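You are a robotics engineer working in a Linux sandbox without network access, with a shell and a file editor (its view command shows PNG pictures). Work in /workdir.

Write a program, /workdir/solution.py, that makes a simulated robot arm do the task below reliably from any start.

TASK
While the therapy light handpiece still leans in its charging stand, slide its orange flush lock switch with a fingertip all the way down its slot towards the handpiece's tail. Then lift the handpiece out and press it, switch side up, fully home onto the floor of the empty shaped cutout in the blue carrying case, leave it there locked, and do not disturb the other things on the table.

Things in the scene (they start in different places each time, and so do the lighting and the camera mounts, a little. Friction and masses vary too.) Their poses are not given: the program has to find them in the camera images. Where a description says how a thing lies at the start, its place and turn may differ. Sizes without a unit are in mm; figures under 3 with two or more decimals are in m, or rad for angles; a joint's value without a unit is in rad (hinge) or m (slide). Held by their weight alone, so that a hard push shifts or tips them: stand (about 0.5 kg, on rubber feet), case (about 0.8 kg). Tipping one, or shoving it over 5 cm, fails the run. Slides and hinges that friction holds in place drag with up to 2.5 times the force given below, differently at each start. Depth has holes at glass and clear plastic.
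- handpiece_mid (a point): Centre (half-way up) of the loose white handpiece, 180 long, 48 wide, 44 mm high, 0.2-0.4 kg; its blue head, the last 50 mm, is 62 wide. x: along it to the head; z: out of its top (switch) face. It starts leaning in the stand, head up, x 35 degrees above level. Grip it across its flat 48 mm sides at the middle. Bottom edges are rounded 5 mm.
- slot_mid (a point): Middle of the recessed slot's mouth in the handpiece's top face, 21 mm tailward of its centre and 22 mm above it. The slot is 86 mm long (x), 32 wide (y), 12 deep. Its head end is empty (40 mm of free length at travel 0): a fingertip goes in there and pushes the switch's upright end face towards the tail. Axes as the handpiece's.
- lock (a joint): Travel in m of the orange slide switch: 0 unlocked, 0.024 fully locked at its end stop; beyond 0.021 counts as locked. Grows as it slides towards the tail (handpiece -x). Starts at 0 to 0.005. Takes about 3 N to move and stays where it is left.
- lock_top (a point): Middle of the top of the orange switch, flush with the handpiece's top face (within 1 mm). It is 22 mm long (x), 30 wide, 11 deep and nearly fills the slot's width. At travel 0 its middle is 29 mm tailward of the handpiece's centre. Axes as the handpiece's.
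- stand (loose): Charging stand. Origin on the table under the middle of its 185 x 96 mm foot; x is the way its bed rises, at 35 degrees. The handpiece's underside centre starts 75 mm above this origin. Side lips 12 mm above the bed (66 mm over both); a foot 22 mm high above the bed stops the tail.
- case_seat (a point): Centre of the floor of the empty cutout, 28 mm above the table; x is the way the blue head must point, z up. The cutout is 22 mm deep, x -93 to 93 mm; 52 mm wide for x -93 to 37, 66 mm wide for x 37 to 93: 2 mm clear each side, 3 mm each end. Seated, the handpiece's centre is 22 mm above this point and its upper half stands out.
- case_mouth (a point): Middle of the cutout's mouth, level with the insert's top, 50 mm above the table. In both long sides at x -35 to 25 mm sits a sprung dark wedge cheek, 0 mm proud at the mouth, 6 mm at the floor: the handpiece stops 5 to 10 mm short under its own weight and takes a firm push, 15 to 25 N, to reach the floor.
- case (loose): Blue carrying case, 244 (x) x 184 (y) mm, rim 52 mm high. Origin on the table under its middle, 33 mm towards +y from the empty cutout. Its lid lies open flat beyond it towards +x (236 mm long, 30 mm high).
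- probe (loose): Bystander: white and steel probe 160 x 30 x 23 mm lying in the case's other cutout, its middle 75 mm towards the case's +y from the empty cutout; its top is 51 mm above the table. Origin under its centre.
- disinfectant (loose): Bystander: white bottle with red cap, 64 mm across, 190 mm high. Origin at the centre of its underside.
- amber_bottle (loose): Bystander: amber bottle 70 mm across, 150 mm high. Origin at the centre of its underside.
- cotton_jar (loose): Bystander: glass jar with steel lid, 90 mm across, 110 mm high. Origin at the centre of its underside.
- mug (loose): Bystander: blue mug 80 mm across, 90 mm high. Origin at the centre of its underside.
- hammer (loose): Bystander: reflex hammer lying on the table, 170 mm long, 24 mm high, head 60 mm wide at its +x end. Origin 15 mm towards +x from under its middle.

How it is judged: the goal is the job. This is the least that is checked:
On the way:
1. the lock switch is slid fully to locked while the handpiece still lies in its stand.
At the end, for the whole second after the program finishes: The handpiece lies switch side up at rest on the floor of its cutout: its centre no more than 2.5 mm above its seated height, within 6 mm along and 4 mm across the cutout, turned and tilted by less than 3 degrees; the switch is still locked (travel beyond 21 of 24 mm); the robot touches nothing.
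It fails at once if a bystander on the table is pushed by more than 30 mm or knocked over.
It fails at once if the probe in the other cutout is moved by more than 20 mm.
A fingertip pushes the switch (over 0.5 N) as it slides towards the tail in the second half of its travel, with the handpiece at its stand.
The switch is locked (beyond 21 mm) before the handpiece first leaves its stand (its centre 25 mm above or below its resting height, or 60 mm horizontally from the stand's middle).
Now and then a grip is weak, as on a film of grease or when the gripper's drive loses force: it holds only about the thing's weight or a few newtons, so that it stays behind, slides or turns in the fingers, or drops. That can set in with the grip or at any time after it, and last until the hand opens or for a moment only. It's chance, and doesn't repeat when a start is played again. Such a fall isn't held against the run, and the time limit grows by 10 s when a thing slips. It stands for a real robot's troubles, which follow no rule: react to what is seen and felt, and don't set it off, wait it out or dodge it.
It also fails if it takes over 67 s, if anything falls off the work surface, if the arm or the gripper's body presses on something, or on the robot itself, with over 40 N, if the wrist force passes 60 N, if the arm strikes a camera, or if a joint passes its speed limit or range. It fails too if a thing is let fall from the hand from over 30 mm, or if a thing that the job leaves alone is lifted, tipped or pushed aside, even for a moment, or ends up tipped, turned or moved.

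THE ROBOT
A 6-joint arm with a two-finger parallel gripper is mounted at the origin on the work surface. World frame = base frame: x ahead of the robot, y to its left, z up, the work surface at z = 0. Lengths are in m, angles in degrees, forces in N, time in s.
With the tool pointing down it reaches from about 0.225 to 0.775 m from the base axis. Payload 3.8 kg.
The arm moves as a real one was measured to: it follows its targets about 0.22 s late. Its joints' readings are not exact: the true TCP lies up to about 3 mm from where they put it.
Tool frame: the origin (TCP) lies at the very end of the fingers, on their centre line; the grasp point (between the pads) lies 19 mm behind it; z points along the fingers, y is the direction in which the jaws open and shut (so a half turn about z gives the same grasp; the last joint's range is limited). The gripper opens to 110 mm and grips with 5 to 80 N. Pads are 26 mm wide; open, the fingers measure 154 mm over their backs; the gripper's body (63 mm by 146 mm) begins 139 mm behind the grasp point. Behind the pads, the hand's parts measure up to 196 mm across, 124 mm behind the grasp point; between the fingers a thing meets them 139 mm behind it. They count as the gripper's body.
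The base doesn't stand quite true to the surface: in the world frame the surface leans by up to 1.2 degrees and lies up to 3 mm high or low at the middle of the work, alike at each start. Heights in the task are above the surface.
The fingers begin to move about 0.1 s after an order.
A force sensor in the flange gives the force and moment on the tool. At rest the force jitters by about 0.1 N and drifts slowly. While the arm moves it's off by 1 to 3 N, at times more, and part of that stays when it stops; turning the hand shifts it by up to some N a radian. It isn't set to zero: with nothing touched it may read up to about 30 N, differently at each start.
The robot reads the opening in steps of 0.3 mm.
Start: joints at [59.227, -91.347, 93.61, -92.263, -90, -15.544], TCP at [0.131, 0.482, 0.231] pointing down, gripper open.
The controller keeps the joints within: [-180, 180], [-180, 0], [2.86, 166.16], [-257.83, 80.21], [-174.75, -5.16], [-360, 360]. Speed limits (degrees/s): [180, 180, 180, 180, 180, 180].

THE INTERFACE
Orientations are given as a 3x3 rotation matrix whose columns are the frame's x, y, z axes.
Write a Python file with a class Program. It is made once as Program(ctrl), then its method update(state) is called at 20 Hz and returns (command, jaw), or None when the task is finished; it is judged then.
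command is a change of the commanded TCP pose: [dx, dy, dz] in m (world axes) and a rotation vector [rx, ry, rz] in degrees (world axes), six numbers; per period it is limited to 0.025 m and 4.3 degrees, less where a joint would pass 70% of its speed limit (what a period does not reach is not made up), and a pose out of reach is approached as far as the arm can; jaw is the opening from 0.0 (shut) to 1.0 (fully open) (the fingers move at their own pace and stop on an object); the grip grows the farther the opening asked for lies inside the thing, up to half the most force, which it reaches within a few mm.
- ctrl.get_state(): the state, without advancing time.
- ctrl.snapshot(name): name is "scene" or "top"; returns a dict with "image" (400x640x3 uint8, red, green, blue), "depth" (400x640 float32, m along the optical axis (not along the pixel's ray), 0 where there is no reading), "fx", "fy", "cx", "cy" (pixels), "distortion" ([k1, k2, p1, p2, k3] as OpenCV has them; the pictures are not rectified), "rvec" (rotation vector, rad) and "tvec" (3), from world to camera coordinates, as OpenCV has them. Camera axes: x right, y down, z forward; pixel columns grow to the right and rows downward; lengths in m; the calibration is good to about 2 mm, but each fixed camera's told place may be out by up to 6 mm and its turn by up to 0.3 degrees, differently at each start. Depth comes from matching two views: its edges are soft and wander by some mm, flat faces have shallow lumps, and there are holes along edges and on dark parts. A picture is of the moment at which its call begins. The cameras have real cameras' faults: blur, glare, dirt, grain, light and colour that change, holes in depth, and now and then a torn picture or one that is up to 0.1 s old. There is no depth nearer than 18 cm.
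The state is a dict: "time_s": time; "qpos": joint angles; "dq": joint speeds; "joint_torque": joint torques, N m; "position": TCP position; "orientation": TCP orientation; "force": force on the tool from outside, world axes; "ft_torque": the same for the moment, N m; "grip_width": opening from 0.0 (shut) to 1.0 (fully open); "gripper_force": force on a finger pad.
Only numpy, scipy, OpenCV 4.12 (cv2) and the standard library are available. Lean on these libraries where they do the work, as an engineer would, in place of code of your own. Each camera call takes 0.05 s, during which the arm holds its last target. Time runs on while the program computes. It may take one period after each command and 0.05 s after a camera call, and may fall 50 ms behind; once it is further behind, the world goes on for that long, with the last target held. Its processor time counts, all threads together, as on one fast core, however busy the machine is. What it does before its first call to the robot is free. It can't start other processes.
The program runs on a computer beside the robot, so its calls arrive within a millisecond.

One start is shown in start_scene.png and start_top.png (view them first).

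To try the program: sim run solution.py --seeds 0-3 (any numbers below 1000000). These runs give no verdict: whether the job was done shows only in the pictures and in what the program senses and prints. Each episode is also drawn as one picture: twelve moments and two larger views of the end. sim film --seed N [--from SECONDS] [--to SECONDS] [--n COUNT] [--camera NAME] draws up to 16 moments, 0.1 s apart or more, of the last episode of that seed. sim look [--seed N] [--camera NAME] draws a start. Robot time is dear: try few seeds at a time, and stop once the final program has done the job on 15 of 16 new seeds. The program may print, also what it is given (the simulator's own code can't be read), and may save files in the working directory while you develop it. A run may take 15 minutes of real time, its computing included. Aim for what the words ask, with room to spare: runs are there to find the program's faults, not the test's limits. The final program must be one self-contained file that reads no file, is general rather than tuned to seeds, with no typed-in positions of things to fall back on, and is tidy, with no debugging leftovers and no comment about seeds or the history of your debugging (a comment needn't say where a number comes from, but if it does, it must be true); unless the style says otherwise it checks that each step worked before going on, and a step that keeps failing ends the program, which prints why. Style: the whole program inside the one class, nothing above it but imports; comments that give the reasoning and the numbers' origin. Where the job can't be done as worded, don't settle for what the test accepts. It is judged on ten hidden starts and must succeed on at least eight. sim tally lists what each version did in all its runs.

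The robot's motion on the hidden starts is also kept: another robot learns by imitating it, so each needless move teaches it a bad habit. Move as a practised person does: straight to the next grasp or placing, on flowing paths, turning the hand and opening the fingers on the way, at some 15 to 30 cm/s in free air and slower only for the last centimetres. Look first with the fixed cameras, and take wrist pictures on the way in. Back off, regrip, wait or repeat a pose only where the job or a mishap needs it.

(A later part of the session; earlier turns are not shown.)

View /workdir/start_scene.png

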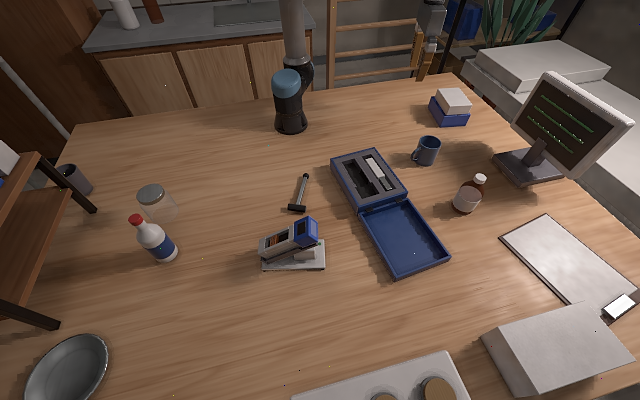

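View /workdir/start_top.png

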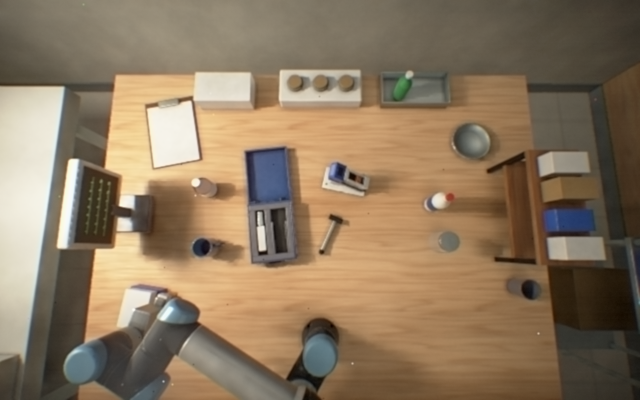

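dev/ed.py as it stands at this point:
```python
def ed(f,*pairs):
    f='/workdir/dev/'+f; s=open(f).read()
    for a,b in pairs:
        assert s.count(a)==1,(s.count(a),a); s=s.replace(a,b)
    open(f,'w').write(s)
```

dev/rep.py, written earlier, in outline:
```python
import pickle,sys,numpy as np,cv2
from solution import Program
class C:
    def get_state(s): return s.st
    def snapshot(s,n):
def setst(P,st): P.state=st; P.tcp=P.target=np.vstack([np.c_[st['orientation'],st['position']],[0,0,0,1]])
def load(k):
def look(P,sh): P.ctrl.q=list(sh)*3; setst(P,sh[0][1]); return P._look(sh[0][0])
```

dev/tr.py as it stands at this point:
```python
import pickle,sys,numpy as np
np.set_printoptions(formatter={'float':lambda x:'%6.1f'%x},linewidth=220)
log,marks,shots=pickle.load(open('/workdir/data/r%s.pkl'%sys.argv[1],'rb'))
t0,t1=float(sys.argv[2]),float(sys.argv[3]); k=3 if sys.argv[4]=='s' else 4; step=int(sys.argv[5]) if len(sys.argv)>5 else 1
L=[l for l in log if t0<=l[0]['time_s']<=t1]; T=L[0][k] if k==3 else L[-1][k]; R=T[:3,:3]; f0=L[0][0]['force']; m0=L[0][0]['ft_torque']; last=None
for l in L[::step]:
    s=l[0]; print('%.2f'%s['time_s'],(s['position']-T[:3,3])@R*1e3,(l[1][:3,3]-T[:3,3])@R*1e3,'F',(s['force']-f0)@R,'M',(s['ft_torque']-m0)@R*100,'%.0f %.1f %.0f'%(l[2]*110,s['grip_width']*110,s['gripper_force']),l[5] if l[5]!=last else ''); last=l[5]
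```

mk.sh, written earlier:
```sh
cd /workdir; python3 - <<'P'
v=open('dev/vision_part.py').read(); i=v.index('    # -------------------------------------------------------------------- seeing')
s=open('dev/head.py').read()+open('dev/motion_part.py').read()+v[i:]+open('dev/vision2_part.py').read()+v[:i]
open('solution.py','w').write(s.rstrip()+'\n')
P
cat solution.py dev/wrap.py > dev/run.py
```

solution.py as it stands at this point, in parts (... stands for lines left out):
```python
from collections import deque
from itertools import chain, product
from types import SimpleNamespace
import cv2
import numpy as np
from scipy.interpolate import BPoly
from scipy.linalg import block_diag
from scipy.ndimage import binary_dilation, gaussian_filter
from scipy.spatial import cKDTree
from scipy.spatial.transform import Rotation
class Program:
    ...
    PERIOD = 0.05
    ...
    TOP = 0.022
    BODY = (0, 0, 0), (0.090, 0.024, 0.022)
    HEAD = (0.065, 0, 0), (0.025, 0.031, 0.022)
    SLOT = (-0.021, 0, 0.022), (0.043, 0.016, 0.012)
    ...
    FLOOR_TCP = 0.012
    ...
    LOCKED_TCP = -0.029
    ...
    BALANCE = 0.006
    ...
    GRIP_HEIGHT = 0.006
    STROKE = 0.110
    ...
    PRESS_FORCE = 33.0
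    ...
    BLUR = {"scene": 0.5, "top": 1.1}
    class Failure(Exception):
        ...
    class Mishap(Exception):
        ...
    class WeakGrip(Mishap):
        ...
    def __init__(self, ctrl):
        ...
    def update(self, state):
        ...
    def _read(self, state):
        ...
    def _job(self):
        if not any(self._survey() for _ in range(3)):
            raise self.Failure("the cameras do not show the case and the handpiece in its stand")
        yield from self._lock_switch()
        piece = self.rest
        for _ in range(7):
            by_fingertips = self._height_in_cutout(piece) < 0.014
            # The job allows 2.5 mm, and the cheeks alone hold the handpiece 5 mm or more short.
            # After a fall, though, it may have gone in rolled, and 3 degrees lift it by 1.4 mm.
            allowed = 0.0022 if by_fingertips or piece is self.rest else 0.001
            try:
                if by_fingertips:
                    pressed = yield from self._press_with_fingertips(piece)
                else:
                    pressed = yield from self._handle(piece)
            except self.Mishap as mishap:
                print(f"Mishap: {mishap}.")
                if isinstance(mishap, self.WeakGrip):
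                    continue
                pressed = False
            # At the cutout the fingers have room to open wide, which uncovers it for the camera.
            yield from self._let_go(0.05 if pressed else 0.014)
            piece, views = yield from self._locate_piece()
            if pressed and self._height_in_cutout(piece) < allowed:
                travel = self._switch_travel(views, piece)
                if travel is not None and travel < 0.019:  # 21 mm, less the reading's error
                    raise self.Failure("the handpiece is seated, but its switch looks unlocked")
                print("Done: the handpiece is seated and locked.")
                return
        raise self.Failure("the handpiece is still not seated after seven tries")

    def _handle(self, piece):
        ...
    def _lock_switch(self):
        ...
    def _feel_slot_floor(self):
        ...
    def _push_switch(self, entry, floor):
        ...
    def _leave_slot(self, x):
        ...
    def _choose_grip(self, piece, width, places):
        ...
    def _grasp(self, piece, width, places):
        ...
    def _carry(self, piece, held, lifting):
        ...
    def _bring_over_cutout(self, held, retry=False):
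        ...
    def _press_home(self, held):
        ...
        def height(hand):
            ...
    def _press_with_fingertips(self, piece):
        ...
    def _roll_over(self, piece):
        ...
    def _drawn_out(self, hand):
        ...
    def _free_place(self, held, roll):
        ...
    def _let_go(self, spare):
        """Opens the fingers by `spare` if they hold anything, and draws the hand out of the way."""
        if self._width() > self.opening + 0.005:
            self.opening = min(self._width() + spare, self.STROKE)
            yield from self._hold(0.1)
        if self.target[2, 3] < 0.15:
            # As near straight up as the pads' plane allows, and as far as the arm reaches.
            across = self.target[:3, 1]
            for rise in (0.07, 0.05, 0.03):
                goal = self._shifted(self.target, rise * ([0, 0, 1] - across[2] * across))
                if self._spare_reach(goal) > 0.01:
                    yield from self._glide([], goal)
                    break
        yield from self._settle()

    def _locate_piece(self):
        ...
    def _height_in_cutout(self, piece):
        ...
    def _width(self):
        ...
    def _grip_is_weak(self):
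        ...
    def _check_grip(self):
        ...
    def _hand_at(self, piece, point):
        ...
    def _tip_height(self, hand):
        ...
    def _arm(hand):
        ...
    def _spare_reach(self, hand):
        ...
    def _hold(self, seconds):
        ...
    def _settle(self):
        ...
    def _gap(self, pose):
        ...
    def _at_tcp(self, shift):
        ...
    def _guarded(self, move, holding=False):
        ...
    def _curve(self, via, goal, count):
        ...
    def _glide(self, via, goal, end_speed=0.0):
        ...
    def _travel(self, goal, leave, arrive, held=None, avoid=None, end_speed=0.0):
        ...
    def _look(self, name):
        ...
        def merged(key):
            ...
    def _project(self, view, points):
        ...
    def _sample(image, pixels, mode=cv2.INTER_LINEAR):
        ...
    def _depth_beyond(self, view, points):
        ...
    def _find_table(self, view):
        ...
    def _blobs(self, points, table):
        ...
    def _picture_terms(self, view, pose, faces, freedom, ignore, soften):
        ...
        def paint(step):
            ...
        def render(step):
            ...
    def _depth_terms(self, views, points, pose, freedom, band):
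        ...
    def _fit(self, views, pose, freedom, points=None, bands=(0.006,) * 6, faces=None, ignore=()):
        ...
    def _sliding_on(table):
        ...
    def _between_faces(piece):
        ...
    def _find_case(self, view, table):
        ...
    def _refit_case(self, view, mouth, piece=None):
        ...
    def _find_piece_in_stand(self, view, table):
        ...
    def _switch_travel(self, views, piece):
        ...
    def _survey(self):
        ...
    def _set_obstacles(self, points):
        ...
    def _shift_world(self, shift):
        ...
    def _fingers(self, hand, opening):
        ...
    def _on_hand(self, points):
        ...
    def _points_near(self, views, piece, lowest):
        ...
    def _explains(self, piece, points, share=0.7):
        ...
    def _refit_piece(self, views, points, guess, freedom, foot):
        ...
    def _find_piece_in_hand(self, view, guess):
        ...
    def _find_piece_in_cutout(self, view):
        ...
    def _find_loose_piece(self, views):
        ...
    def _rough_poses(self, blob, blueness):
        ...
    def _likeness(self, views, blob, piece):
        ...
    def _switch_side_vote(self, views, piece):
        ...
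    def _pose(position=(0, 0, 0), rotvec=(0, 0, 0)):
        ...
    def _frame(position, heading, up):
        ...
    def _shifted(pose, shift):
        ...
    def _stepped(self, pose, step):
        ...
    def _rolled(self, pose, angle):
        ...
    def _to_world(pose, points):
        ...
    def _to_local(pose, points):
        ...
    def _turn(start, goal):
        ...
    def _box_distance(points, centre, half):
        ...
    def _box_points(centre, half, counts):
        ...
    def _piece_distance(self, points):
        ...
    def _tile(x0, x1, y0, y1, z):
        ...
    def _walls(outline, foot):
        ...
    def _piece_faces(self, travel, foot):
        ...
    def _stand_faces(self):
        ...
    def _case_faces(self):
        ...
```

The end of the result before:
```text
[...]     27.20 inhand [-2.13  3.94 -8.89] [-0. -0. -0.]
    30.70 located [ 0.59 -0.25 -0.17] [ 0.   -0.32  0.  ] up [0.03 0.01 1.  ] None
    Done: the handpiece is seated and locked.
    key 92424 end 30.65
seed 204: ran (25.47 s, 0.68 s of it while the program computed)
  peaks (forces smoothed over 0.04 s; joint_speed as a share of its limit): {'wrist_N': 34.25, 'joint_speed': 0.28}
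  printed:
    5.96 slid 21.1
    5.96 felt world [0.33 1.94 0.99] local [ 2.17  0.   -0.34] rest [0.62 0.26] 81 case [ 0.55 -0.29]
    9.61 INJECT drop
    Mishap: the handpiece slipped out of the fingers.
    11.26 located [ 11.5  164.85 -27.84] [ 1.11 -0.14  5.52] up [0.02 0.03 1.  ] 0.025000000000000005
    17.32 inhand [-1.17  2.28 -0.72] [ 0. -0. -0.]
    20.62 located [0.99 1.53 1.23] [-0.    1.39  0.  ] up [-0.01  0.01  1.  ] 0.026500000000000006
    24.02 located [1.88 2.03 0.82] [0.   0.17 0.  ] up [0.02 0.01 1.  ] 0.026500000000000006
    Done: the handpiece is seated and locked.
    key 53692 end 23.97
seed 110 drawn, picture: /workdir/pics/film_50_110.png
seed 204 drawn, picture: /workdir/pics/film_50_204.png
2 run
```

```bash
cd /workdir/dev; python3 - <<'E'
from ed import ed
ed('head.py',
('''                    yield from self._glide([], goal)
                    break
''','''                    yield from self._glide([], goal)
                    break
        if self.opening == 0:  # shut, they would hide the handpiece from the camera
            self.opening = self.STROKE
'''),
('''            if pressed and self._height_in_cutout(piece) < allowed:
''','''            height = self._height_in_cutout(piece)
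            if pressed and height < allowed:
'''),
('''                print("Done: the handpiece is seated and locked.")
''','''                switch = "felt at its stop" if travel is None else f"seen at {1000 * travel:.0f} mm"
                print(f"Done: handpiece {1000 * height:+.1f} mm from seated, switch {switch}.")
'''))
from rep import *
ims=[]
for k in ('89968','34820','53692'):
    P,log,sh=load(k); ims.append(crop(P,look(P,sh[-3:]),log[-1][4]))
cv2.imwrite('a.png',np.hstack(ims))
E
sh mk.sh; cd /workdir; python3 dev/tr.py 89968 16.8 18.7 m 2; awk 'length>100{print FILENAME": "FNR": "length}' solution.py; sed -n 1,330p solution.py
```

```bash
cd /workdir; sed -n 330,800p solution.py
```

View /workdir/dev/a.png

```text
16.81 [  -4.8   -0.6   24.2] [  -4.8   -0.6   21.3] F [   0.0    0.0    0.0] M [   0.0    0.0    0.0] 0 0.3 0 _press_with_fingertips
16.91 [  -4.8   -0.6   22.9] [  -4.8   -0.6   20.5] F [  -0.5    0.2    0.1] M [   0.3   -2.4    1.8] 0 0.3 0 
17.01 [  -4.8   -0.6   21.9] [  -4.8   -0.6   19.7] F [  -0.2    0.0    0.0] M [   1.0   -1.9    0.4] 0 0.3 0 
17.11 [  -4.8   -0.6   21.1] [  -4.8   -0.6   18.9] F [  -0.4   -0.1    0.3] M [   1.1   -1.2    1.0] 0 0.3 0 
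17.21 [  -4.8   -0.6   20.2] [  -4.8   -0.6   18.1] F [  -0.2   -0.1   -0.1] M [   2.0   -0.2    0.1] 0 0.3 0 
17.31 [  -4.7   -0.6   19.6] [  -4.8   -0.6   17.3] F [  -1.7   -0.2    5.1] M [   4.0   44.4    1.0] 0 0.3 2 
17.41 [  -4.5   -0.6   19.1] [  -4.8   -0.6   16.5] F [  -3.7   -0.4   10.6] M [   2.5  112.3    2.2] 0 0.3 5 
17.51 [  -4.4   -0.5   18.7] [  -4.8   -0.6   15.7] F [  -4.2    0.6   13.8] M [  30.5  134.0    2.1] 0 0.3 7 
17.61 [  -4.3   -0.4   18.1] [  -4.8   -0.6   14.9] F [  -4.5    2.0   15.4] M [  73.8  141.3    1.1] 0 0.3 7 
17.71 [  -4.2   -0.1   17.4] [  -4.8   -0.6   14.1] F [  -4.4    3.7   16.1] M [ 129.5  150.6   -1.5] 0 0.3 8 
17.81 [  -4.2    0.1   16.6] [  -4.8   -0.6   13.3] F [  -4.4    5.4   16.7] M [ 187.2  153.8   -2.3] 0 0.3 8 
17.91 [  -4.2    0.4   15.9] [  -4.8   -0.6   12.5] F [  -5.0    6.1   18.0] M [ 216.3  173.2   -2.9] 0 0.3 9 
18.01 [  -4.2    0.4   15.2] [  -4.8   -0.6   11.7] F [  -6.3    6.3   20.6] M [ 231.0  217.6   -3.5] 0 0.3 10 
18.11 [  -4.2    0.4   14.6] [  -4.8   -0.6   10.9] F [  -7.8    6.9   23.9] M [ 241.3  261.4   -1.2] 0 0.3 12 
18.21 [  -4.1    0.4   14.0] [  -4.8   -0.6   10.1] F [  -9.3    6.6   27.6] M [ 235.1  312.2   -0.9] 0 0.3 14 
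18.31 [  -4.0    0.4   13.4] [  -4.1    0.4   14.9] F [ -10.2    5.8   31.7] M [ 208.0  358.5   -1.5] 0 0.3 16 _let_go>_glide
18.41 [  -4.0    0.5   13.8] [  -4.0    0.4   20.8] F [  -9.2    4.6   23.2] M [ 164.2  311.6   -1.4] 0 0.3 12 
18.51 [  -4.2    0.7   15.1] [  -3.7    0.4   32.7] F [  -1.5    3.2    2.8] M [  98.3   32.1   -0.5] 0 0.3 2 
18.61 [  -4.2    0.3   19.1] [  -3.4    0.4   49.1] F [  -0.9   -0.0   -1.2] M [  -2.9   -2.4    0.8] 0 0.3 0 
solution.py: 250: 101
solution.py: 294: 102
solution.py: 407: 101
solution.py: 512: 102
solution.py: 783: 109
solution.py: 804: 103
from collections import deque
from itertools import chain, product
from types import SimpleNamespace

import cv2
import numpy as np
from scipy.interpolate import BPoly
from scipy.linalg import block_diag
from scipy.ndimage import binary_dilation, gaussian_filter
from scipy.spatial import cKDTree
from scipy.spatial.transform import Rotation


class Program:
    """Locks the handpiece's switch in the stand, then presses the handpiece into its case.

    The cameras place things to a few mm, which is enough for the shut fingertips to enter the
    slot. The slot's floor and the switch's end stop then tell by touch where the handpiece is,
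    and one picture above the cutout lines it up with the 2 mm of clearance there.

    Steps are generators that yield one TCP target per period. A pose is a 4x4 matrix from a
    thing's own frame to the world. Units are m, rad, N and s unless stated, and sizes are those
    of the task's description unless said to be measured.
    """

    PERIOD = 0.05
    # The handpiece in its own frame: its top face, and boxes as (centre, half sizes).
    TOP = 0.022
    BODY = (0, 0, 0), (0.090, 0.024, 0.022)
    HEAD = (0.065, 0, 0), (0.025, 0.031, 0.022)
    SLOT = (-0.021, 0, 0.022), (0.043, 0.016, 0.012)
    # The slot's floor is at z = 10 mm; as measured, the fingertips meet it 2 mm sooner.
    FLOOR_TCP = 0.012
    # The locked switch's end face is at x = -42 mm, and the TCP half a pad (13 mm) from it.
    LOCKED_TCP = -0.029
    # The wide head puts the centre of volume 6 mm headward; held there, the handpiece balances.
    BALANCE = 0.006
    # Gripping this far above its centre keeps the fingertips off the insert when it is seated.
    GRIP_HEIGHT = 0.006
    STROKE = 0.110
    # Up to 25 N for the cheeks, up to 4 N of weight that the hand is relieved of, 4 N to spare.
    PRESS_FORCE = 33.0
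    # Each camera's blur in pixels, judged from its pictures.
    BLUR = {"scene": 0.5, "top": 1.1}

    class Failure(Exception):
        """The job cannot go on; the message says why."""

    class Mishap(Exception):
        """A step went wrong in a way that a fresh look and a fresh grip may mend."""

    class WeakGrip(Mishap):
        """The grip went weak before the handpiece left its place: no fresh look is needed."""

    def __init__(self, ctrl):
        cv2.setNumThreads(1)
        self.ctrl = ctrl
        self.state = self.tcp = self.target = None
        self.opening = self.STROKE
        self.lean = 0.0
        self.switch_side = None  # which way the switch faces after a roll, until the next grip
        self.forces = deque(maxlen=5)
        self.rays, self.camera_fix = {}, {}
        # Poses of the table, of the cutout's mouth (which is also the seated handpiece's pose)
        # and of the handpiece resting in its stand; and the points of everything else.
        self.table = self.mouth = self.rest = self.obstacles = None
        self.piece_points = np.vstack([self._box_points(*self.BODY, (10, 3, 2)),
                                       self._box_points(*self.HEAD, (3, 4, 2))])
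        # Fingertips, finger roots and the gripper's body, in the tool frame.
        self.hand_points = np.vstack([
            self._box_points((0, 0, -0.025), (0.013, 0.045, 0.025), (2, 5, 3)),
            self._box_points((0, 0, -0.100), (0.013, 0.075, 0.025), (2, 7, 3)),
            self._box_points((0, 0, -0.185), (0.032, 0.080, 0.042), (3, 7, 3))])
        self.steps = self._job()

    def update(self, state):
        self._read(state)
        self.forces.append(np.array(state["force"]))
        if self.target is None:
            self.target = self.tcp
            self.forces *= self.forces.maxlen
        try:
            goal = next(self.steps)
        except StopIteration:
            return None
        except self.Failure as reason:
            print(f"Stopped: {reason}.")
            return None
        # The controller drops what passes 25 mm or 4.3 degrees, so stay just inside that.
        step = np.r_[(goal - self.target)[:3, 3], self._turn(self.target, goal)]
        step /= max(1, np.linalg.norm(step[:3]) / 0.024, np.linalg.norm(step[3:]) / np.radians(4.2))
        self.target = self._stepped(self.target, step)
        return np.r_[step[:3], np.degrees(step[3:])], self.opening / self.STROKE

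    def _read(self, state):
        self.state = state
        self.tcp = np.vstack([np.c_[state["orientation"], state["position"]], [0, 0, 0, 1]])

    # ------------------------------------------------------------------- the job

    def _job(self):
        if not any(self._survey() for _ in range(3)):
            raise self.Failure("the cameras do not show the case and the handpiece in its stand")
        yield from self._lock_switch()
        piece = self.rest
        for _ in range(7):
            by_fingertips = self._height_in_cutout(piece) < 0.014
            # The job allows 2.5 mm, and the cheeks alone hold the handpiece 5 mm or more short.
            # After a fall, though, it may have gone in rolled, and 3 degrees lift it by 1.4 mm.
            allowed = 0.0022 if by_fingertips or piece is self.rest else 0.001
            try:
                if by_fingertips:
                    pressed = yield from self._press_with_fingertips(piece)
                else:
                    pressed = yield from self._handle(piece)
            except self.Mishap as mishap:
                print(f"Mishap: {mishap}.")
                if isinstance(mishap, self.WeakGrip):
                    continue
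                pressed = False
            # At the cutout the fingers have room to open wide, which uncovers it for the camera.
            yield from self._let_go(0.05 if pressed else 0.014)
            piece, views = yield from self._locate_piece()
            height = self._height_in_cutout(piece)
            if pressed and height < allowed:
                travel = self._switch_travel(views, piece)
                if travel is not None and travel < 0.019:  # 21 mm, less the reading's error
                    raise self.Failure("the handpiece is seated, but its switch looks unlocked")
                switch = "felt at its stop" if travel is None else f"seen at {1000 * travel:.0f} mm"
                print(f"Done: handpiece {1000 * height:+.1f} mm from seated, switch {switch}.")
                return
        raise self.Failure("the handpiece is still not seated after seven tries")

    def _handle(self, piece):
        """Does with one grip what the handpiece's pose calls for; True if it pressed it home."""
        if abs(piece[2, 0]) > np.sin(np.radians(60)):
            raise self.Failure("the handpiece stands on end, where the hand cannot take it")
        if piece[2, 2] < np.cos(np.radians(55)):
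            yield from self._roll_over(piece)
            return False
        held = yield from self._grasp(piece, 0.048, (self.BALANCE, 0.02, -0.015, -0.035))
        held = yield from self._bring_over_cutout(held)
        # If a second look does not help either, try just over a clearance away in each direction.
        for aside in ((0, 0), (0, 0), (0, 0.003), (0, -0.003), (0.004, 0), (-0.004, 0)):
            if (yield from self._press_home(held @ self._pose([*aside, 0]))):
                return True
            print("Mishap: the handpiece caught on the cutout's rim.")
            held = yield from self._bring_over_cutout(held, retry=True)
        raise self.Mishap("the handpiece does not enter the cutout")

    def _lock_switch(self):
        """Slides the switch to its end stop; ends with the fingertips just above the slot."""
        self.opening = 0.0
        x, _, z = self.rest[:3, :3].T
        # Square to a handpiece whose tail points away, the hand can take the arm to the end of
        # its reach. It may stand up to 12 degrees more upright and still catch 4 mm of the switch.
        for self.lean in np.radians((0, 3, 6, 9, 12)):
            if self._spare_reach(self._hand_at(self.rest, (0, 0, 0.045))) > 0.025:
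                break
        # The slot is free from x = -20 to 22 mm or so: the pads have 8 mm to either end.
        approach = self._travel(self._hand_at(self.rest, (0.001, 0, self.TOP + 0.005)),
                                leave=0, arrive=0.05 * z, avoid=self.rest, end_speed=0.025)
        if not (yield from self._guarded(approach)):
            raise self.Failure("the hand met something on the way to the stand")
        for entry in (0.001, 0.008, -0.006, 0.001):
            if self._gap(self._hand_at(self.rest, (entry, 0, self.TOP + 0.005))) > 0.001:
                yield from self._leave_slot(entry)
            floor = yield from self._feel_slot_floor()
            if floor is None:
                print("Mishap: the fingertips missed the slot.")
                continue
            stop, slid = yield from self._push_switch(entry, floor)
            felt = (stop - self.LOCKED_TCP) * x + (floor - self.FLOOR_TCP) * z
            # It starts at 0 to 5 of 24 mm, so a full stroke is 19 mm at least, less the 1 mm
            # that a period covers. After a shorter one, only a picture can tell.
            if slid > 0.018:
                self._shift_world(felt)
                yield from self._leave_slot(self.BALANCE)
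                return
            yield from self._leave_slot(0.02)
            yield from self._settle()
            travel = self._switch_travel([self._look(name) for name in self.BLUR], self.rest)
            if travel is not None and travel > 0.022:
                self._shift_world(felt)
                return
            print("Mishap: the switch stopped short.")
        yield from self._leave_slot(0)
        raise self.Failure("the switch could not be slid to its end stop")

    def _feel_slot_floor(self):
        """Lowers the fingertips; gives the height of the slot's floor, None if they miss it."""
        z = self.rest[:3, 2]
        while (asked := self._tip_height(self.target)) > 0:
            # The arm runs on after a touch, by about 1 N for each mm/s as measured.
            speed = 0.03 if asked > self.FLOOR_TCP + 0.006 else 0.01
            yield self._shifted(self.target, -z * speed * self.PERIOD)
            push = (self.forces[-1] - self.forces[0]) @ z
            if push > (1 if self.state["gripper_force"] > 0.5 else 4):
                height = self._tip_height(self.tcp)
                yield self._at_tcp(0.002 * z)
                return height if height < self.FLOOR_TCP + 0.006 else None  # half its depth
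        return None

    def _push_switch(self, entry, floor):
        """Pushes tailward to the end stop; gives the TCP's x there and how far the switch slid.

        The switch drags with up to 7.5 N and not much more would shift the stand, so the stop
        is met slowly and known by a small rise over the drag felt so far.
        """
        x = self.rest[:3, 0]
        zero = np.mean(list(self.forces)[:2], 0)  # from before the floor was touched
        asked, met, drags = entry, None, []
        while asked > self.LOCKED_TCP - 0.016:
            earliest_stop = self.LOCKED_TCP if met is None else met - 0.019
            asked -= (0.025 if asked > earliest_stop + 0.002 else 0.01) * self.PERIOD
            yield self._hand_at(self.rest, (asked, 0, floor + 0.002))
            at = self._to_local(self.rest, self.tcp[:3, 3])[0]
            push = (self.forces[-1] - zero) @ x
            if push > 14 or (len(drags) > 6 and push > np.median(drags) + 2.5):
                break
            if push > 1.5 and self.state["gripper_force"] > 0.3 and at < entry - 0.001:
                met = at if met is None else met
                drags.append(push)
                if met - at > 0.026:  # more than the whole travel: the stand is giving way
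                    break
        yield self._at_tcp(0.001 * x)
        return at, met - at if met is not None and push > 1.5 else 0.0

    def _leave_slot(self, x):
        """Lifts the fingertips out of the slot, to 9 mm above the handpiece's top at `x`."""
        start = self._to_local(self.rest, self.target[:3, 3])[0]
        bend = self._to_world(self.rest, (0.8 * start + 0.2 * x, 0, self.TOP + 0.009))
        yield from self._glide([bend], self._hand_at(self.rest, (x, 0, self.TOP + 0.009)))

    def _choose_grip(self, piece, width, places):
        """The first grip whose fingers have room, or else the least crowded one.

        In a tight spot the fingers open less, go to another x in `places`, grip 5 mm higher, or
        stand 15 degrees more upright; the pads' friction then holds the handpiece askew as it
        lies. Gives the TCP's pose and the opening.
        """
        nearby = self.obstacles.data[self.obstacles.query_ball_point(piece[:3, 3], 0.12)]
        upright = np.clip(-np.arctan2(piece[2, 1], piece[2, 2]), *np.radians((-15, 15)))
        grips = []
        for roll, higher, place, spare in product((0, upright), (0, 0.005), places, (0.024, 0.012)):
            hand = self._hand_at(self._rolled(piece, roll), (place, 0, self.GRIP_HEIGHT + higher))
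            opening = width + max(spare, 0.006 + 0.044 * abs(roll))
            x, y, z = self._to_local(hand, nearby).T
            out = abs(y) - opening / 2
            hits = np.sum((abs(x) < 0.016) & (z < 0.004) & (out > -0.002) & (out < 0.006 - 0.42 * z))
            grips.append((max(hits, 3), hand, opening))  # three may be stray points
        return min(grips, key=lambda grip: grip[0])[1:]

    def _grasp(self, piece, width, places):
        """Grips the faces `width` apart along the pose's y; gives that pose in the tool frame."""
        goal, self.opening = self._choose_grip(piece, width, places)
        if self._gap(goal) < 0.04:
            # From just above, the fingers need a start on the arm to be open in time.
            yield from self._hold(0.15)
            approach = self._glide([], goal)
        else:
            # Where only the cameras have placed it, the fingers pass its edges slowly.
            z = piece[:3, 2]
            approach = chain(
                self._travel(self._shifted(goal, 0.024 * z), leave=0, arrive=0.04 * z, avoid=piece,
                             end_speed=0.02),
                (self._shifted(goal, left * z) for left in np.linspace(0.023, 0, 24)))
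        if not (yield from self._guarded(approach)):
            raise self.Mishap("the fingers met something on the way to the handpiece")
        yield from self._hold(0.1)
        # The last 10 mm close at 40 mm/s, so that the pads centre it without a knock.
        for self.opening in width + np.arange(0.010, -0.005, -0.002):
            yield self.target
        self.opening = width - 0.018  # full force, and room to close further if it is lost
        yield from self._hold(0.2)
        if abs(self._width() + 0.0025 - width) > 0.003:  # the pads give by 2.5 mm, as measured
            raise self.Mishap("the fingers did not close on the handpiece's sides")
        self.switch_side = None
        return np.linalg.inv(goal) @ piece

    def _carry(self, piece, held, lifting):
        """Takes the held handpiece to a pose, or as far as it goes without a bump."""
        up = self.table[:3, 2]
        goal = piece @ np.linalg.inv(held)
        if self._gap(goal) < 0.04 and abs(self._turn(self.target, goal) @ up) < 0.1:
            way = self._glide([self.target[:3, 3] + up * max((goal - self.target)[:3, 3] @ up, 0)],
                              goal)
        else:
            # Half-way between up and square off the bed leaves both the bed and its foot.
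            way = self._travel(goal, 0.025 * (up - self.target[:3, 2]), 0.03 * up, held)
        start = self.tcp
        for goal in self._guarded(way, holding=True):
            yield goal
            if lifting and self._grip_is_weak() and np.linalg.norm((self.tcp - start)[:3, 3]) < 0.003:
                yield self._at_tcp(0)
                raise self.WeakGrip("the grip lost its force")
        yield from self._guarded(self._settle(), holding=True)

    def _bring_over_cutout(self, held, retry=False):
        """Carries the handpiece to 20 mm above the cutout; gives its pose in the hand as seen."""
        for look in range(3):
            hover = self.mouth @ self._pose([0, 0, self.TOP + 0.02])
            yield from self._carry(hover, held, lifting=look == 0 and not retry)
            view = self._look("scene")
            piece = self._find_piece_in_hand(view, self.tcp @ held)
            if piece is None:
                print("The held handpiece does not show clearly: going in by touch.")
                return held
            held = np.linalg.inv(self.tcp) @ piece
            if retry:  # the last try may have nudged the case
                self.mouth = self._refit_case(view, self.mouth, piece)
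            if (np.linalg.norm(self._turn(piece, hover)) < np.radians(3)
                    and np.linalg.norm((piece - hover)[:2, 3]) < 0.015):
                break
            print("Mishap: the handpiece has shifted in the fingers.")
        return held

    def _press_home(self, held):
        """Lowers the handpiece into the cutout and presses; False if it catches on the rim."""
        up = self.mouth[:3, 2]

        def height(hand):
            return self._to_local(self.mouth, (hand @ held)[:3, 3])[2]

        zero = np.mean(self.forces, 0)
        entry = self.mouth @ self._pose([0, 0, self.TOP + 0.002]) @ np.linalg.inv(held)
        bend = entry[:3, 3] + up * (height(self.target) - height(entry)) * 0.7
        yield from self._guarded(self._glide([bend], entry, 0.025), holding=True)
        # Arm and pads give by some mm under the full force; 12 mm means that the grip slides.
        while height(self.target) > -0.012:
```

```text
        while height(self.target) > -0.012:
            self._check_grip()
            if self._grip_is_weak() and height(self.tcp) < 0.008:
                yield self._at_tcp(0)
                raise self.Mishap("the grip is too weak to press the handpiece home")
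            force = self.forces[-1] - zero
            push = force @ up
            # The cheeks take hold in the last 10 mm; resistance well above that is the rim.
            caught = push > 12 and height(self.tcp) > 0.015
            if caught or push > self.PRESS_FORCE:
                yield self._at_tcp(0.0005 * up)
                return not caught
            # Give way to side forces above the sensor's error, slowly enough for the arm's lag.
            side = force - push * up
            give = np.clip(0.0006 * (side - np.clip(side, -1.5, 1.5)), -0.005, 0.005)
            speed = np.interp(push, (2, 5, 20, 30), (0.025, 0.012, 0.010, 0.004))
            yield self._shifted(self.target, (give - speed * up) * self.PERIOD)
        raise self.Mishap("the handpiece slid in the fingers under the push")

    def _press_with_fingertips(self, piece):
        """Presses on the slot's floor, between the cheeks: the handpiece is free to level out."""
        up = self.mouth[:3, 2]
        self.opening = 0.0
        goal = self._hand_at(piece, (-0.005, 0, self.FLOOR_TCP + 0.006))
        if not (yield from self._guarded(self._travel(goal, 0, 0.04 * up, end_speed=0.008))):
            raise self.Mishap("the fingertips met something on the way to the slot")
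        zero = self.forces[-1]
        while self._to_local(self.mouth, self.target[:3, 3])[2] > self.FLOOR_TCP - 0.014:
            yield self._shifted(self.target, -up * 0.008 * self.PERIOD)
            if (self.forces[-1] - zero) @ up > self.PRESS_FORCE - 4:  # no weight to be relieved of
                yield self._at_tcp(0.0005 * up)
                return True
        raise self.Mishap("the fingertips found nothing to press")

    def _roll_over(self, piece):
        """Gives a fallen handpiece a quarter turn towards switch side up, on free table.

        It is set on its long edge just past its tipping point (35 degrees from its side, 52 from
        its switch face), and tips onto its next face as the fingers draw out. Any farther over,
        it would weigh on the lower pad and be dragged along.
        """
        quarters = max((1, 2, 3), key=lambda n: self._rolled(piece, n * np.pi / 2)[2, 2])
        # At x = 20 mm the pads reach past the slot's end, onto solid top face.
        held = yield from self._grasp(self._rolled(piece, quarters * np.pi / 2),
                                      0.048 if quarters == 2 else 0.044, (0.02,))
        roll = np.radians({1: 43, 2: -58, 3: -43}[quarters])
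        place = self._free_place(held, roll)
        yield from self._carry(place, held, lifting=True)
        self.switch_side = self._rolled(place, -quarters * np.pi / 2)[:3, 2]
        up = self.table[:3, 2]
        zero = np.mean(self.forces, 0)
        for _ in range(40):
            yield self._shifted(self.target, -up * 0.012 * self.PERIOD)
            if (self.forces[-1] - zero) @ up > 3:
                break
        else:
            raise self.Failure("the table was not felt under the handpiece")
        yield self._at_tcp(0)
        self.opening = self._width() + 0.006
        yield from self._hold(0.25)
        yield from self._glide([self._to_world(self.target, (0, 0, -0.03))],
                               self._drawn_out(self.target))
        yield from self._glide([], self._frame(self.target[:3, 3] + 0.16 * up,
                                               self.target[:3, 0], -up))

    def _drawn_out(self, hand):
        """The leaning hand drawn back: along the fingers, then on the level out of the fall."""
        level = self._frame(hand[:3, 3], hand[:3, 2], self.table[:3, 2])[:3, 0]
        return self._shifted(hand, -0.025 * hand[:3, 2] - 0.035 * level)

    def _free_place(self, held, roll):
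        """The nearest pose, 10 mm above free table, for setting the handpiece down rolled."""
        landing = self._box_points((0, 0, -0.025), (0.1, 0.06, 0), (9, 6, 1))
        wrist = self._box_points((0, 0, -0.3), (0.06, 0.06, 0.07), (4, 4, 4))
        hand_points = np.vstack([self.hand_points, wrist])
        choices = []
        # The hand leans sideways and a little towards the base, as the wrist's range allows.
        for radius, bearing, lean in product(np.arange(0.3, 0.66, 0.05), np.arange(-0.9, 0.91, 0.15),
                                             np.radians((-110, 110))):
            spot = self._to_local(self.table, radius * np.r_[np.cos(bearing), np.sin(bearing), 0])
            level = self.table @ self._pose([*spot[:2], 0.042],
                                            [0, 0, bearing + lean + np.sign(roll) * np.pi / 2])
            place = self._rolled(level, roll)
            hand = place @ np.linalg.inv(held)
            points = np.vstack([self._to_world(level, landing), self._to_world(hand, hand_points),
                                self._to_world(self._drawn_out(hand), hand_points)])
            room = min(self.obstacles.query(points, distance_upper_bound=0.03)[0].min(), 0.03)
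            effort = self._gap(hand) + 0.2 * np.linalg.norm(self._turn(self.target, hand))
            choices.append((effort - 100 * room, place))
        return min(choices, key=lambda choice: choice[0])[1]

    def _let_go(self, spare):
        """Opens the fingers by `spare` if they hold anything, and draws the hand out of the way."""
        if self._width() > self.opening + 0.005:
            self.opening = min(self._width() + spare, self.STROKE)
            yield from self._hold(0.1)
        if self.target[2, 3] < 0.15:
            # As near straight up as the pads' plane allows, and as far as the arm reaches.
            across = self.target[:3, 1]
            for rise in (0.07, 0.05, 0.03):
                goal = self._shifted(self.target, rise * ([0, 0, 1] - across[2] * across))
                if self._spare_reach(goal) > 0.01:
                    yield from self._glide([], goal)
                    break
        if self.opening == 0:  # shut, they would hide the handpiece from the camera
            self.opening = self.STROKE
        yield from self._settle()

    def _locate_piece(self):
        """Finds the handpiece after letting go; gives its pose and the views that show it."""
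        if np.linalg.norm((self.tcp - self.mouth)[:2, 3]) < 0.05:
            views = [self._look("scene")]
            piece = self._find_piece_in_cutout(views[0])
            if piece is not None:
                return piece, views
        for attempt in range(3):
            if attempt:
                # The arm may be hiding it: draw in towards the base, then swing aside.
                bearing = np.arctan2(self.tcp[1, 3], self.tcp[0, 3])
                bearing -= (attempt - 1) * np.copysign(0.8, bearing)
                aside = self._frame([0.32 * np.cos(bearing), 0.32 * np.sin(bearing), 0.28],
                                    self.target[:3, 0], -self.table[:3, 2])
                yield from self._travel(aside, leave=0.03 * self.table[:3, 2], arrive=0)
                yield from self._settle()
            views = [self._look(name) for name in self.BLUR]
            piece = self._find_loose_piece(views)
            if piece is not None:
                for _ in range(2):  # a fall may have shifted the case by more than one fit covers
                    self.mouth = self._refit_case(views[0], self.mouth, piece)
                return piece, views
        raise self.Failure("the handpiece is nowhere to be seen")

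    def _height_in_cutout(self, piece):
        """Height above the seat; infinite unless the handpiece is lined up with the cutout."""
        x, y, z = self._to_local(self.mouth, piece[:3, 3])
        turn = np.linalg.norm(self._turn(self.mouth, piece))
        # The cutout's clearance, plus 3 or 4 mm for the errors of two fits.
        return z if abs(x) < 0.007 and abs(y) < 0.005 and turn < np.radians(6) else np.inf

    def _width(self):
        return self.state["grip_width"] * self.STROKE

    def _grip_is_weak(self):
        return self.state["gripper_force"] < 25  # a sound grip reads 40 N

    def _check_grip(self):
        if self._width() < 0.038:  # no side of the handpiece is under 44 mm
            raise self.Mishap("the handpiece slipped out of the fingers")

    # -------------------------------------------------------------------- moving

    def _hand_at(self, piece, point):
        """TCP pose at a point of the handpiece, square to its top and with the jaws across it.

        Of the two such poses, half a turn apart, this is the one nearer the present pose. At the
        stand's slope the hand may lean; the pads' lower corner then keeps the point's height.
        """
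        lean = self.lean if piece[2, 0] > 0.5 else 0.0
        pose = piece @ self._pose(np.add(point, [0, 0, 0.013 * np.sin(lean)]), [0, lean, 0])
        pose = self._rolled(pose, np.pi)
        if pose[:3, 1] @ self.target[:3, 1] < 0:
            pose = pose @ self._pose(rotvec=[0, 0, np.pi])
        return pose

    def _tip_height(self, hand):
        """Height of the pads' lower corner in the frame of the handpiece in its stand."""
        return self._to_local(self.rest, hand[:3, 3])[2] - 0.013 * np.sin(self.lean)

    @staticmethod
    def _arm(hand):
        """Joint angles for a TCP pose (up to sign and offset), and the reach left to the elbow.

        The link lengths are fitted to the arm's joint readings.
        """
        x, y, z, position = hand[:3].T
        wrist = position - 0.341 * z - [0, 0, 0.163]
        pan = np.arctan2(wrist[1], wrist[0]) - np.arcsin(min(0.134 / np.hypot(*wrist[:2]), 1))
        out = np.array([np.cos(pan), np.sin(pan), 0])
        side = np.array([-out[1], out[0], 0])
        pitch = np.arctan2(z @ out, -z[2])
        far, high = wrist @ out - 0.1 * np.cos(pitch), wrist[2] - 0.1 * np.sin(pitch)
        span = np.hypot(far, high)
        elbow = np.arccos(np.clip((span ** 2 - 0.425 ** 2 - 0.392 ** 2) / (2 * 0.425 * 0.392), -1, 1))
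        shoulder = np.arctan2(high, far) + np.angle(0.425 + 0.392 * np.exp(1j * elbow))
        return (pan, shoulder, elbow, shoulder - elbow - pitch, np.arccos(z @ side),
                np.arctan2(x @ side, y @ side)), 0.425 + 0.392 - span

    def _spare_reach(self, hand):
        return self._arm(hand)[1]

    def _hold(self, seconds):
        for _ in range(round(seconds / self.PERIOD)):
            yield self.target

    def _settle(self):
        """Waits, for at most a second, until the lagging arm is within 1.5 mm of its target."""
        for _ in range(20):
            # A turn counts by how far it moves the handpiece's ends.
            if max(self._gap(self.tcp),
                   0.09 * np.linalg.norm(self._turn(self.tcp, self.target))) < 0.0015:
                return
            yield self.target
        self.target = self.tcp  # the controller must have dropped part of a command

    def _gap(self, pose):
        return np.linalg.norm((pose - self.target)[:3, 3])

    def _at_tcp(self, shift):
        """The target drawn back to where the arm has got, which stops it soonest, plus a shift."""
        return self._shifted(self.target, (self.tcp - self.target)[:3, 3] + shift)

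    def _guarded(self, move, holding=False):
        """Runs a move; stops and gives False at a bump of twice the sensor's 3 N error."""
        for period, goal in enumerate(move):
            yield goal
            if holding:
                self._check_grip()
            jump = self.forces[-1] - self.forces[-3]
            heading = (self.target - self.tcp)[:3, 3]
            # In the first 0.35 s the arm has hardly moved, but sheds the last step's load.
            if period > 6 and -jump @ heading > 6 * np.linalg.norm(heading):
                back = self._at_tcp(-0.003 * heading / np.linalg.norm(heading))
                while self._gap(back) > 1e-4:
                    yield back
                return False
        return True

    def _curve(self, via, goal, count):
        """Bezier curve to a pose: points, distances along it, and turns from the present pose.

        The hand turns only once it is 20 mm clear of either end.
        """
        knots = np.array([self.target[:3, 3], *via, goal[:3, 3]])
        points = BPoly(knots[:, None], [0, 1])(np.linspace(0, 1, count))
        along = np.r_[0, np.cumsum(np.linalg.norm(np.diff(points, axis=0), axis=1) + 1e-7)]
        clear = min(0.02, along[-1] / 10)
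        share = np.clip((along - clear) / (along[-1] - 2 * clear), 0, 1)
        return points, along, np.outer(share ** 2 * (3 - 2 * share), self._turn(self.target, goal))

    def _glide(self, via, goal, end_speed=0.0):
        """Follows a curve at up to 0.27 m/s and 75 of the 86 degrees/s allowed."""
        start = self.target
        points, along, turns = self._curve(via, goal, 150)
        turn_per_m = np.gradient(np.linalg.norm(turns, axis=1), along)
        speed = np.minimum(0.27, np.radians(75) / np.maximum(turn_per_m, 1e-6))
        # The controller drops what would take a joint past 126 degrees/s, so keep them to 100.
        steps = np.c_[points - points[0], turns]
        joints = np.unwrap([self._arm(self._stepped(start, step))[0] for step in steps], axis=0)
        joint_per_m = np.abs(np.gradient(joints, along, axis=0)).max(1)
        speed = np.minimum(speed, np.radians(100) / np.maximum(joint_per_m, 1e-6))
        speed[0], speed[-1] = 0, end_speed
        # It gathers speed at 0.6 m/s^2 and brakes at 0.35, so that the lagging arm comes in true.
        ahead = along - along[:, None]
        speed = np.sqrt(np.min(speed ** 2 + 2 * np.maximum(0.35 * ahead, -0.6 * ahead), axis=1))
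        times = np.r_[0, np.cumsum(2 * np.diff(along) / (speed[1:] + speed[:-1]))]
        for time in np.linspace(0, times[-1], int(times[-1] / self.PERIOD) + 2)[1:]:
            yield self._stepped(start, np.array([np.interp(time, times, s) for s in steps.T]))

    def _travel(self, goal, leave, arrive, held=None, avoid=None, end_speed=0.0):
        """Glides along the lowest arc that keeps the hand and its load 25 mm clear of things.

        It sets out along the vector `leave` and comes in against the vector `arrive`. The
        handpiece is either `held` (its pose in the hand) or a thing to `avoid` (its pose).
        """
        obstacles = self.obstacles
        if avoid is not None:
            solid = self._box_points((0, 0, 0), (0.09, 0.031, 0.022), (30, 10, 4))
            obstacles = cKDTree(np.vstack([obstacles.data, self._to_world(avoid, solid)]))
        body = self.hand_points
        if held is not None:
            body = np.vstack([body, self._to_world(held, self.piece_points)])
        body = body @ self.target[:3, :3].T
        first, last = self.target[:3, 3] + leave, goal[:3, 3] + arrive
        best = -np.inf, None
        for lifts in sorted(product((0, 0.05, 0.1, 0.17, 0.25), repeat=2), key=np.linalg.norm):
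            via = [first, first + [0, 0, lifts[0]], last + [0, 0, lifts[1]], last]
            points, along, turns = self._curve(via, goal, 36)
            swept = body @ Rotation.from_rotvec(-turns).as_matrix() + points[:, None]
            clearance = obstacles.query(swept, distance_upper_bound=0.025)[0].min(1)
            # The ends are close to things by their nature, so the margin grows from there.
            needed = np.minimum(0.025, 0.4 * (np.minimum(along, along[-1] - along) - 0.018))
            reach = min(self._spare_reach(self._stepped(self.target, step))
                        for step in np.c_[points - points[0], turns][3:-3:3])
            spare = min(np.min(clearance - needed), reach - 0.012)
            if spare > best[0]:
                best = spare, via
            if spare > 0:
                break
        yield from self._glide(best[1], goal, end_speed)

    # -------------------------------------------------------------------- seeing

    def _look(self, name):
        """A camera's picture, and its depth as world points.

        Both are the median of three frames, which is rid of a torn or stale one and of some grain.
        """
        shots = [self.ctrl.snapshot(name)]
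        self._read(self.ctrl.get_state())
        shots += [self.ctrl.snapshot(name) for _ in range(2)]
        shot = shots[0]

        def merged(key):
            a, b, c = (s[key] for s in shots)
            return np.maximum(np.minimum(a, b), np.minimum(np.maximum(a, b), c))

        depth = merged("depth")
        lens = np.array([[shot["fx"], 0, shot["cx"]], [0, shot["fy"], shot["cy"]], [0, 0, 1]])
        distortion = np.asarray(shot["distortion"], float)
        if name not in self.rays:
            xy = cv2.initInverseRectificationMap(lens, distortion, None, np.eye(3),
                                                 depth.shape[::-1], cv2.CV_32FC1)
            self.rays[name] = cv2.merge([*xy, np.ones_like(depth)])
        told = np.linalg.inv(self._pose(shot["tvec"], shot["rvec"]))
        pose = self.camera_fix.get(name, np.eye(4)) @ told
        cloud = cv2.transform(self.rays[name] * depth[..., None], pose[:3])
        # Only what the arm could reach or run into matters.
        valid = (depth > 0) & (cv2.inRange(cloud, (0.05, -0.65, -0.04), (0.85, 0.65, 0.3)) > 0)
        # Where depth jumps by over 25 mm within 3 pixels its points float between the faces.
        jump = cv2.morphologyEx(depth, cv2.MORPH_GRADIENT, np.ones((3, 3), np.uint8))
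        image = merged("image")
        index = np.flatnonzero(valid)
        return SimpleNamespace(
            name=name, pose=pose, lens=lens, distortion=distortion, depth=depth,
            image=image.astype(np.float32), points=cloud.reshape(-1, 3).take(index, 0),
            colours=image.reshape(-1, 3).take(index, 0), solid=jump.take(index) < 0.025)

    def _project(self, view, points):
        local = self._to_local(view.pose, points.reshape(-1, 3))
        pixels = cv2.projectPoints(local, np.zeros(3), np.zeros(3), view.lens, view.distortion)[0]
        return pixels.reshape(points.shape[:-1] + (2,))

    @staticmethod
    def _sample(image, pixels, mode=cv2.INTER_LINEAR):
        grid = pixels.reshape(len(pixels), -1, 2).astype(np.float32)
        return cv2.remap(image, grid, None, mode).reshape(pixels.shape[:-1] + image.shape[2:])

    def _depth_beyond(self, view, points):
        """How far behind each point the camera sees a surface; 0 at holes in the depth."""
        seen = self._sample(view.depth, self._project(view, points), cv2.INTER_NEAREST)
        return np.where(seen > 0, seen - self._to_local(view.pose, points)[..., 2], 0)

    def _find_table(self, view):
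        """Frame lying in the table's surface, under the middle of what is seen of it."""
        points = view.points[::7].astype(float)
        design = np.c_[points[:, :2], np.ones(len(points))]
        plane = np.zeros(3)
        for band in (0.03, 0.012, 0.007, 0.005, 0.005):
            near = np.abs(design @ plane - points[:, 2]) < band
            plane = np.linalg.lstsq(design[near], points[near, 2], rcond=None)[0]
        return self._frame(points[near].mean(0), [1, 0, 0], np.r_[-plane[:2], 1])

    def _blobs(self, points, table):
        """Groups points that hang together seen from above.

        Gives each group's mask, its frame on the table (x along it), length and width.
        """
        if not len(points):
            return
        flat = self._to_local(table, points)[:, :2].astype(np.float32)
        cells = tuple(((flat - flat.min(0)) / 0.005).astype(int).T + 2)
        grid = np.zeros(np.max(cells, 1) + 3, np.uint8)
        grid[cells] = 1
        for operation in (cv2.MORPH_CLOSE, cv2.MORPH_OPEN):
            grid = cv2.morphologyEx(grid, operation, np.ones((3, 3), np.uint8))
        labels = cv2.connectedComponents(grid)[1][cells]
        for label in np.flatnonzero(np.bincount(labels)[1:] > 80) + 1:
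            centre, size, angle = cv2.minAreaRect(flat[labels == label])
            angle = np.radians(angle + 90 * (size[1] > size[0]))
            yield (labels == label, table @ self._pose([*centre, 0], [0, 0, angle]),
                   max(size), min(size))

    def _picture_terms(self, view, pose, faces, freedom, ignore, soften):
        """Paints the faces over the picture and compares; gives slopes and residuals.

        Every face, and every sector of the background, takes the colour that fits it best, so
        lighting, glare and dirt matter little. The hulls of the point sets in `ignore` are
        left out, and so is whatever stands in front.
        """
        fine, sectors, blur = 4, 16, np.hypot(self.BLUR[view.name], soften)
        corners = self._to_world(pose, faces)
        pixels = self._project(view, corners).reshape(-1, 2)
        low = np.maximum(pixels.min(0).astype(int) - 4, 0)
        high = np.minimum(pixels.max(0).astype(int) + 6, view.depth.shape[::-1])
        (w, h), crop = high - low, np.s_[low[1]:high[1], low[0]:high[0]]
        v, u = np.mgrid[-1:1:h * 1j, -1:1:w * 1j]
        backdrop = (np.arctan2(v, u) / (2 * np.pi) * sectors % sectors).astype(np.uint8)
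        backdrop = backdrop.repeat(fine, 0).repeat(fine, 1)

        def paint(step):
            quads = self._project(view, self._to_world(self._stepped(pose, step), faces))
            quads = np.rint(((quads - low + 0.5) * fine - 0.5) * 16).astype(np.int32)
            labels = backdrop.copy()
            for label, quad in enumerate(quads, sectors):
                if cv2.contourArea(quad, oriented=True) < 0:
                    cv2.fillConvexPoly(labels, quad, label, shift=4)
            return labels

        def render(step):
            picture = cv2.resize(colours.take(paint(step), 0), (w, h), interpolation=cv2.INTER_AREA)
            return cv2.GaussianBlur(picture, (0, 0), blur)[used]

        count = sectors + len(faces)
        cell = np.arange(h * w).reshape(h, w).repeat(fine, 0).repeat(fine, 1)
        cover = np.bincount((cell * count + paint(np.zeros(6))).ravel(), minlength=h * w * count)
        cover = cover.reshape(h, w, count).astype(np.float32) / fine ** 2
        hidden = (view.depth[crop] > 0) & (
            view.depth[crop] < self._to_local(view.pose, corners)[..., 2].min() - 0.015)
        hidden = hidden.astype(np.uint8)
        for points in ignore:
            outline = np.rint(self._project(view, points) - low).astype(np.int32)
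            cv2.fillConvexPoly(hidden, cv2.convexHull(outline), 1)
        used = (binary_dilation(cover[..., sectors:].any(2), iterations=2)
                & ~binary_dilation(hidden, iterations=2))
        if used.sum() < 100:
            return np.zeros((0, freedom.shape[1])), np.zeros(0)
        cover = cv2.GaussianBlur(cover, (0, 0), blur)[used]
        light = (view.image[crop] / 255) ** 2.2  # blur is even only in linear light
        light = gaussian_filter(light, (soften, soften, 0))[used]
        to_colours = np.linalg.inv(cover.T @ cover + 0.05 * np.eye(count)) @ cover.T
        colours = light.mean(0) + to_colours @ (light - light.mean(0))
        colours = colours.clip(0, 1.2).astype(np.float32)
        model = cover @ colours
        # Steps of 1 mm and 0.015 rad move the edges by about a third of a pixel.
        sizes = np.where(np.abs(freedom[:3]).any(0), 0.001, 0.015)
        # Apparent size is a poor guide to range, so that is left to the depth.
        sight = np.r_[(view.pose - pose)[:3, 3], 0, 0, 0]
        freedom = freedom - np.outer(sight, sight @ freedom) / (sight @ sight)
        slope = np.dstack([(render(size * way) - render(-size * way)) / (2 * size)
                           for size, way in zip(sizes, freedom.T)])
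        # What other colours would explain just as well says nothing about the pose.
        slope -= np.tensordot(cover, np.tensordot(to_colours, slope, 1), 1)
        noise = np.sqrt(model + 0.02)  # grain and texture grow with brightness
        noise *= 1.5 * np.median(np.abs(light - model) / noise) + 1e-4
        residual = (light - model) / noise
        # Cauchy weights; the three colours and neighbouring pixels err together.
        weight = 0.15 / blur / np.sqrt(1 + (residual / 3) ** 2)
        return ((slope * (weight / noise)[..., None]).reshape(-1, len(sizes)),
                (residual * weight).ravel())

    def _depth_terms(self, views, points, pose, freedom, band):
        """Slopes and residuals for the depth points within `band` of the handpiece's faces."""
        local = self._to_local(pose, points)
        gap = self._piece_distance(local)
        near = np.abs(gap) < band
        local, gap = local[near], gap[near]
        normal = (self._piece_distance(local[:, None] + 1e-4 * np.eye(3)) - gap[:, None]) / 1e-4
        slope = np.c_[normal @ pose[:3, :3].T, np.cross(local, normal) @ pose[:3, :3].T] @ freedom
        # Depth errs by 2 mm in lumps of some 25 pixels, as if by 10 mm at each alone.
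        weight = 1 / 0.01 / np.sqrt(1 + (2.5 * gap / band) ** 2)
        # Points that seem to lie on a face seen edge-on, or not at all, are smeared edges. They
        # only serve to pull in a rough guess.
        sights = np.array([self._to_local(pose, view.pose[:3, 3]) for view in views])
        weight *= (normal @ sights.T / np.linalg.norm(sights, axis=1)).max(1) > (0.3 if band < 0.016 else -1)
        return slope * weight[:, None], gap * weight

    def _fit(self, views, pose, freedom, points=None, bands=(0.006,) * 6, faces=None, ignore=()):
        """Refines a pose on depth points and a picture, one Gauss-Newton step for each band.

        The columns of `freedom` are the allowed (shift, turn) motions. If `faces` are given,
        they are compared with the first view's picture.
        """
        for index, band in enumerate(bands):
            # Damping: what is not seen to within a quarter of the band stays as it is.
            terms = [(np.diag([1, 1, 1, 0.05, 0.05, 0.05]) @ freedom * 4 / band, np.zeros(6))]
            # Two steps on a softened picture keep the fit from locking onto the wrong edge.
            soften = 1.2 if index < 2 else 0
            if faces is not None:
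                terms.append(self._picture_terms(views[0], pose, faces, freedom, ignore, soften))
            if points is not None:
                terms.append(self._depth_terms(views, points, pose, freedom, band))
```

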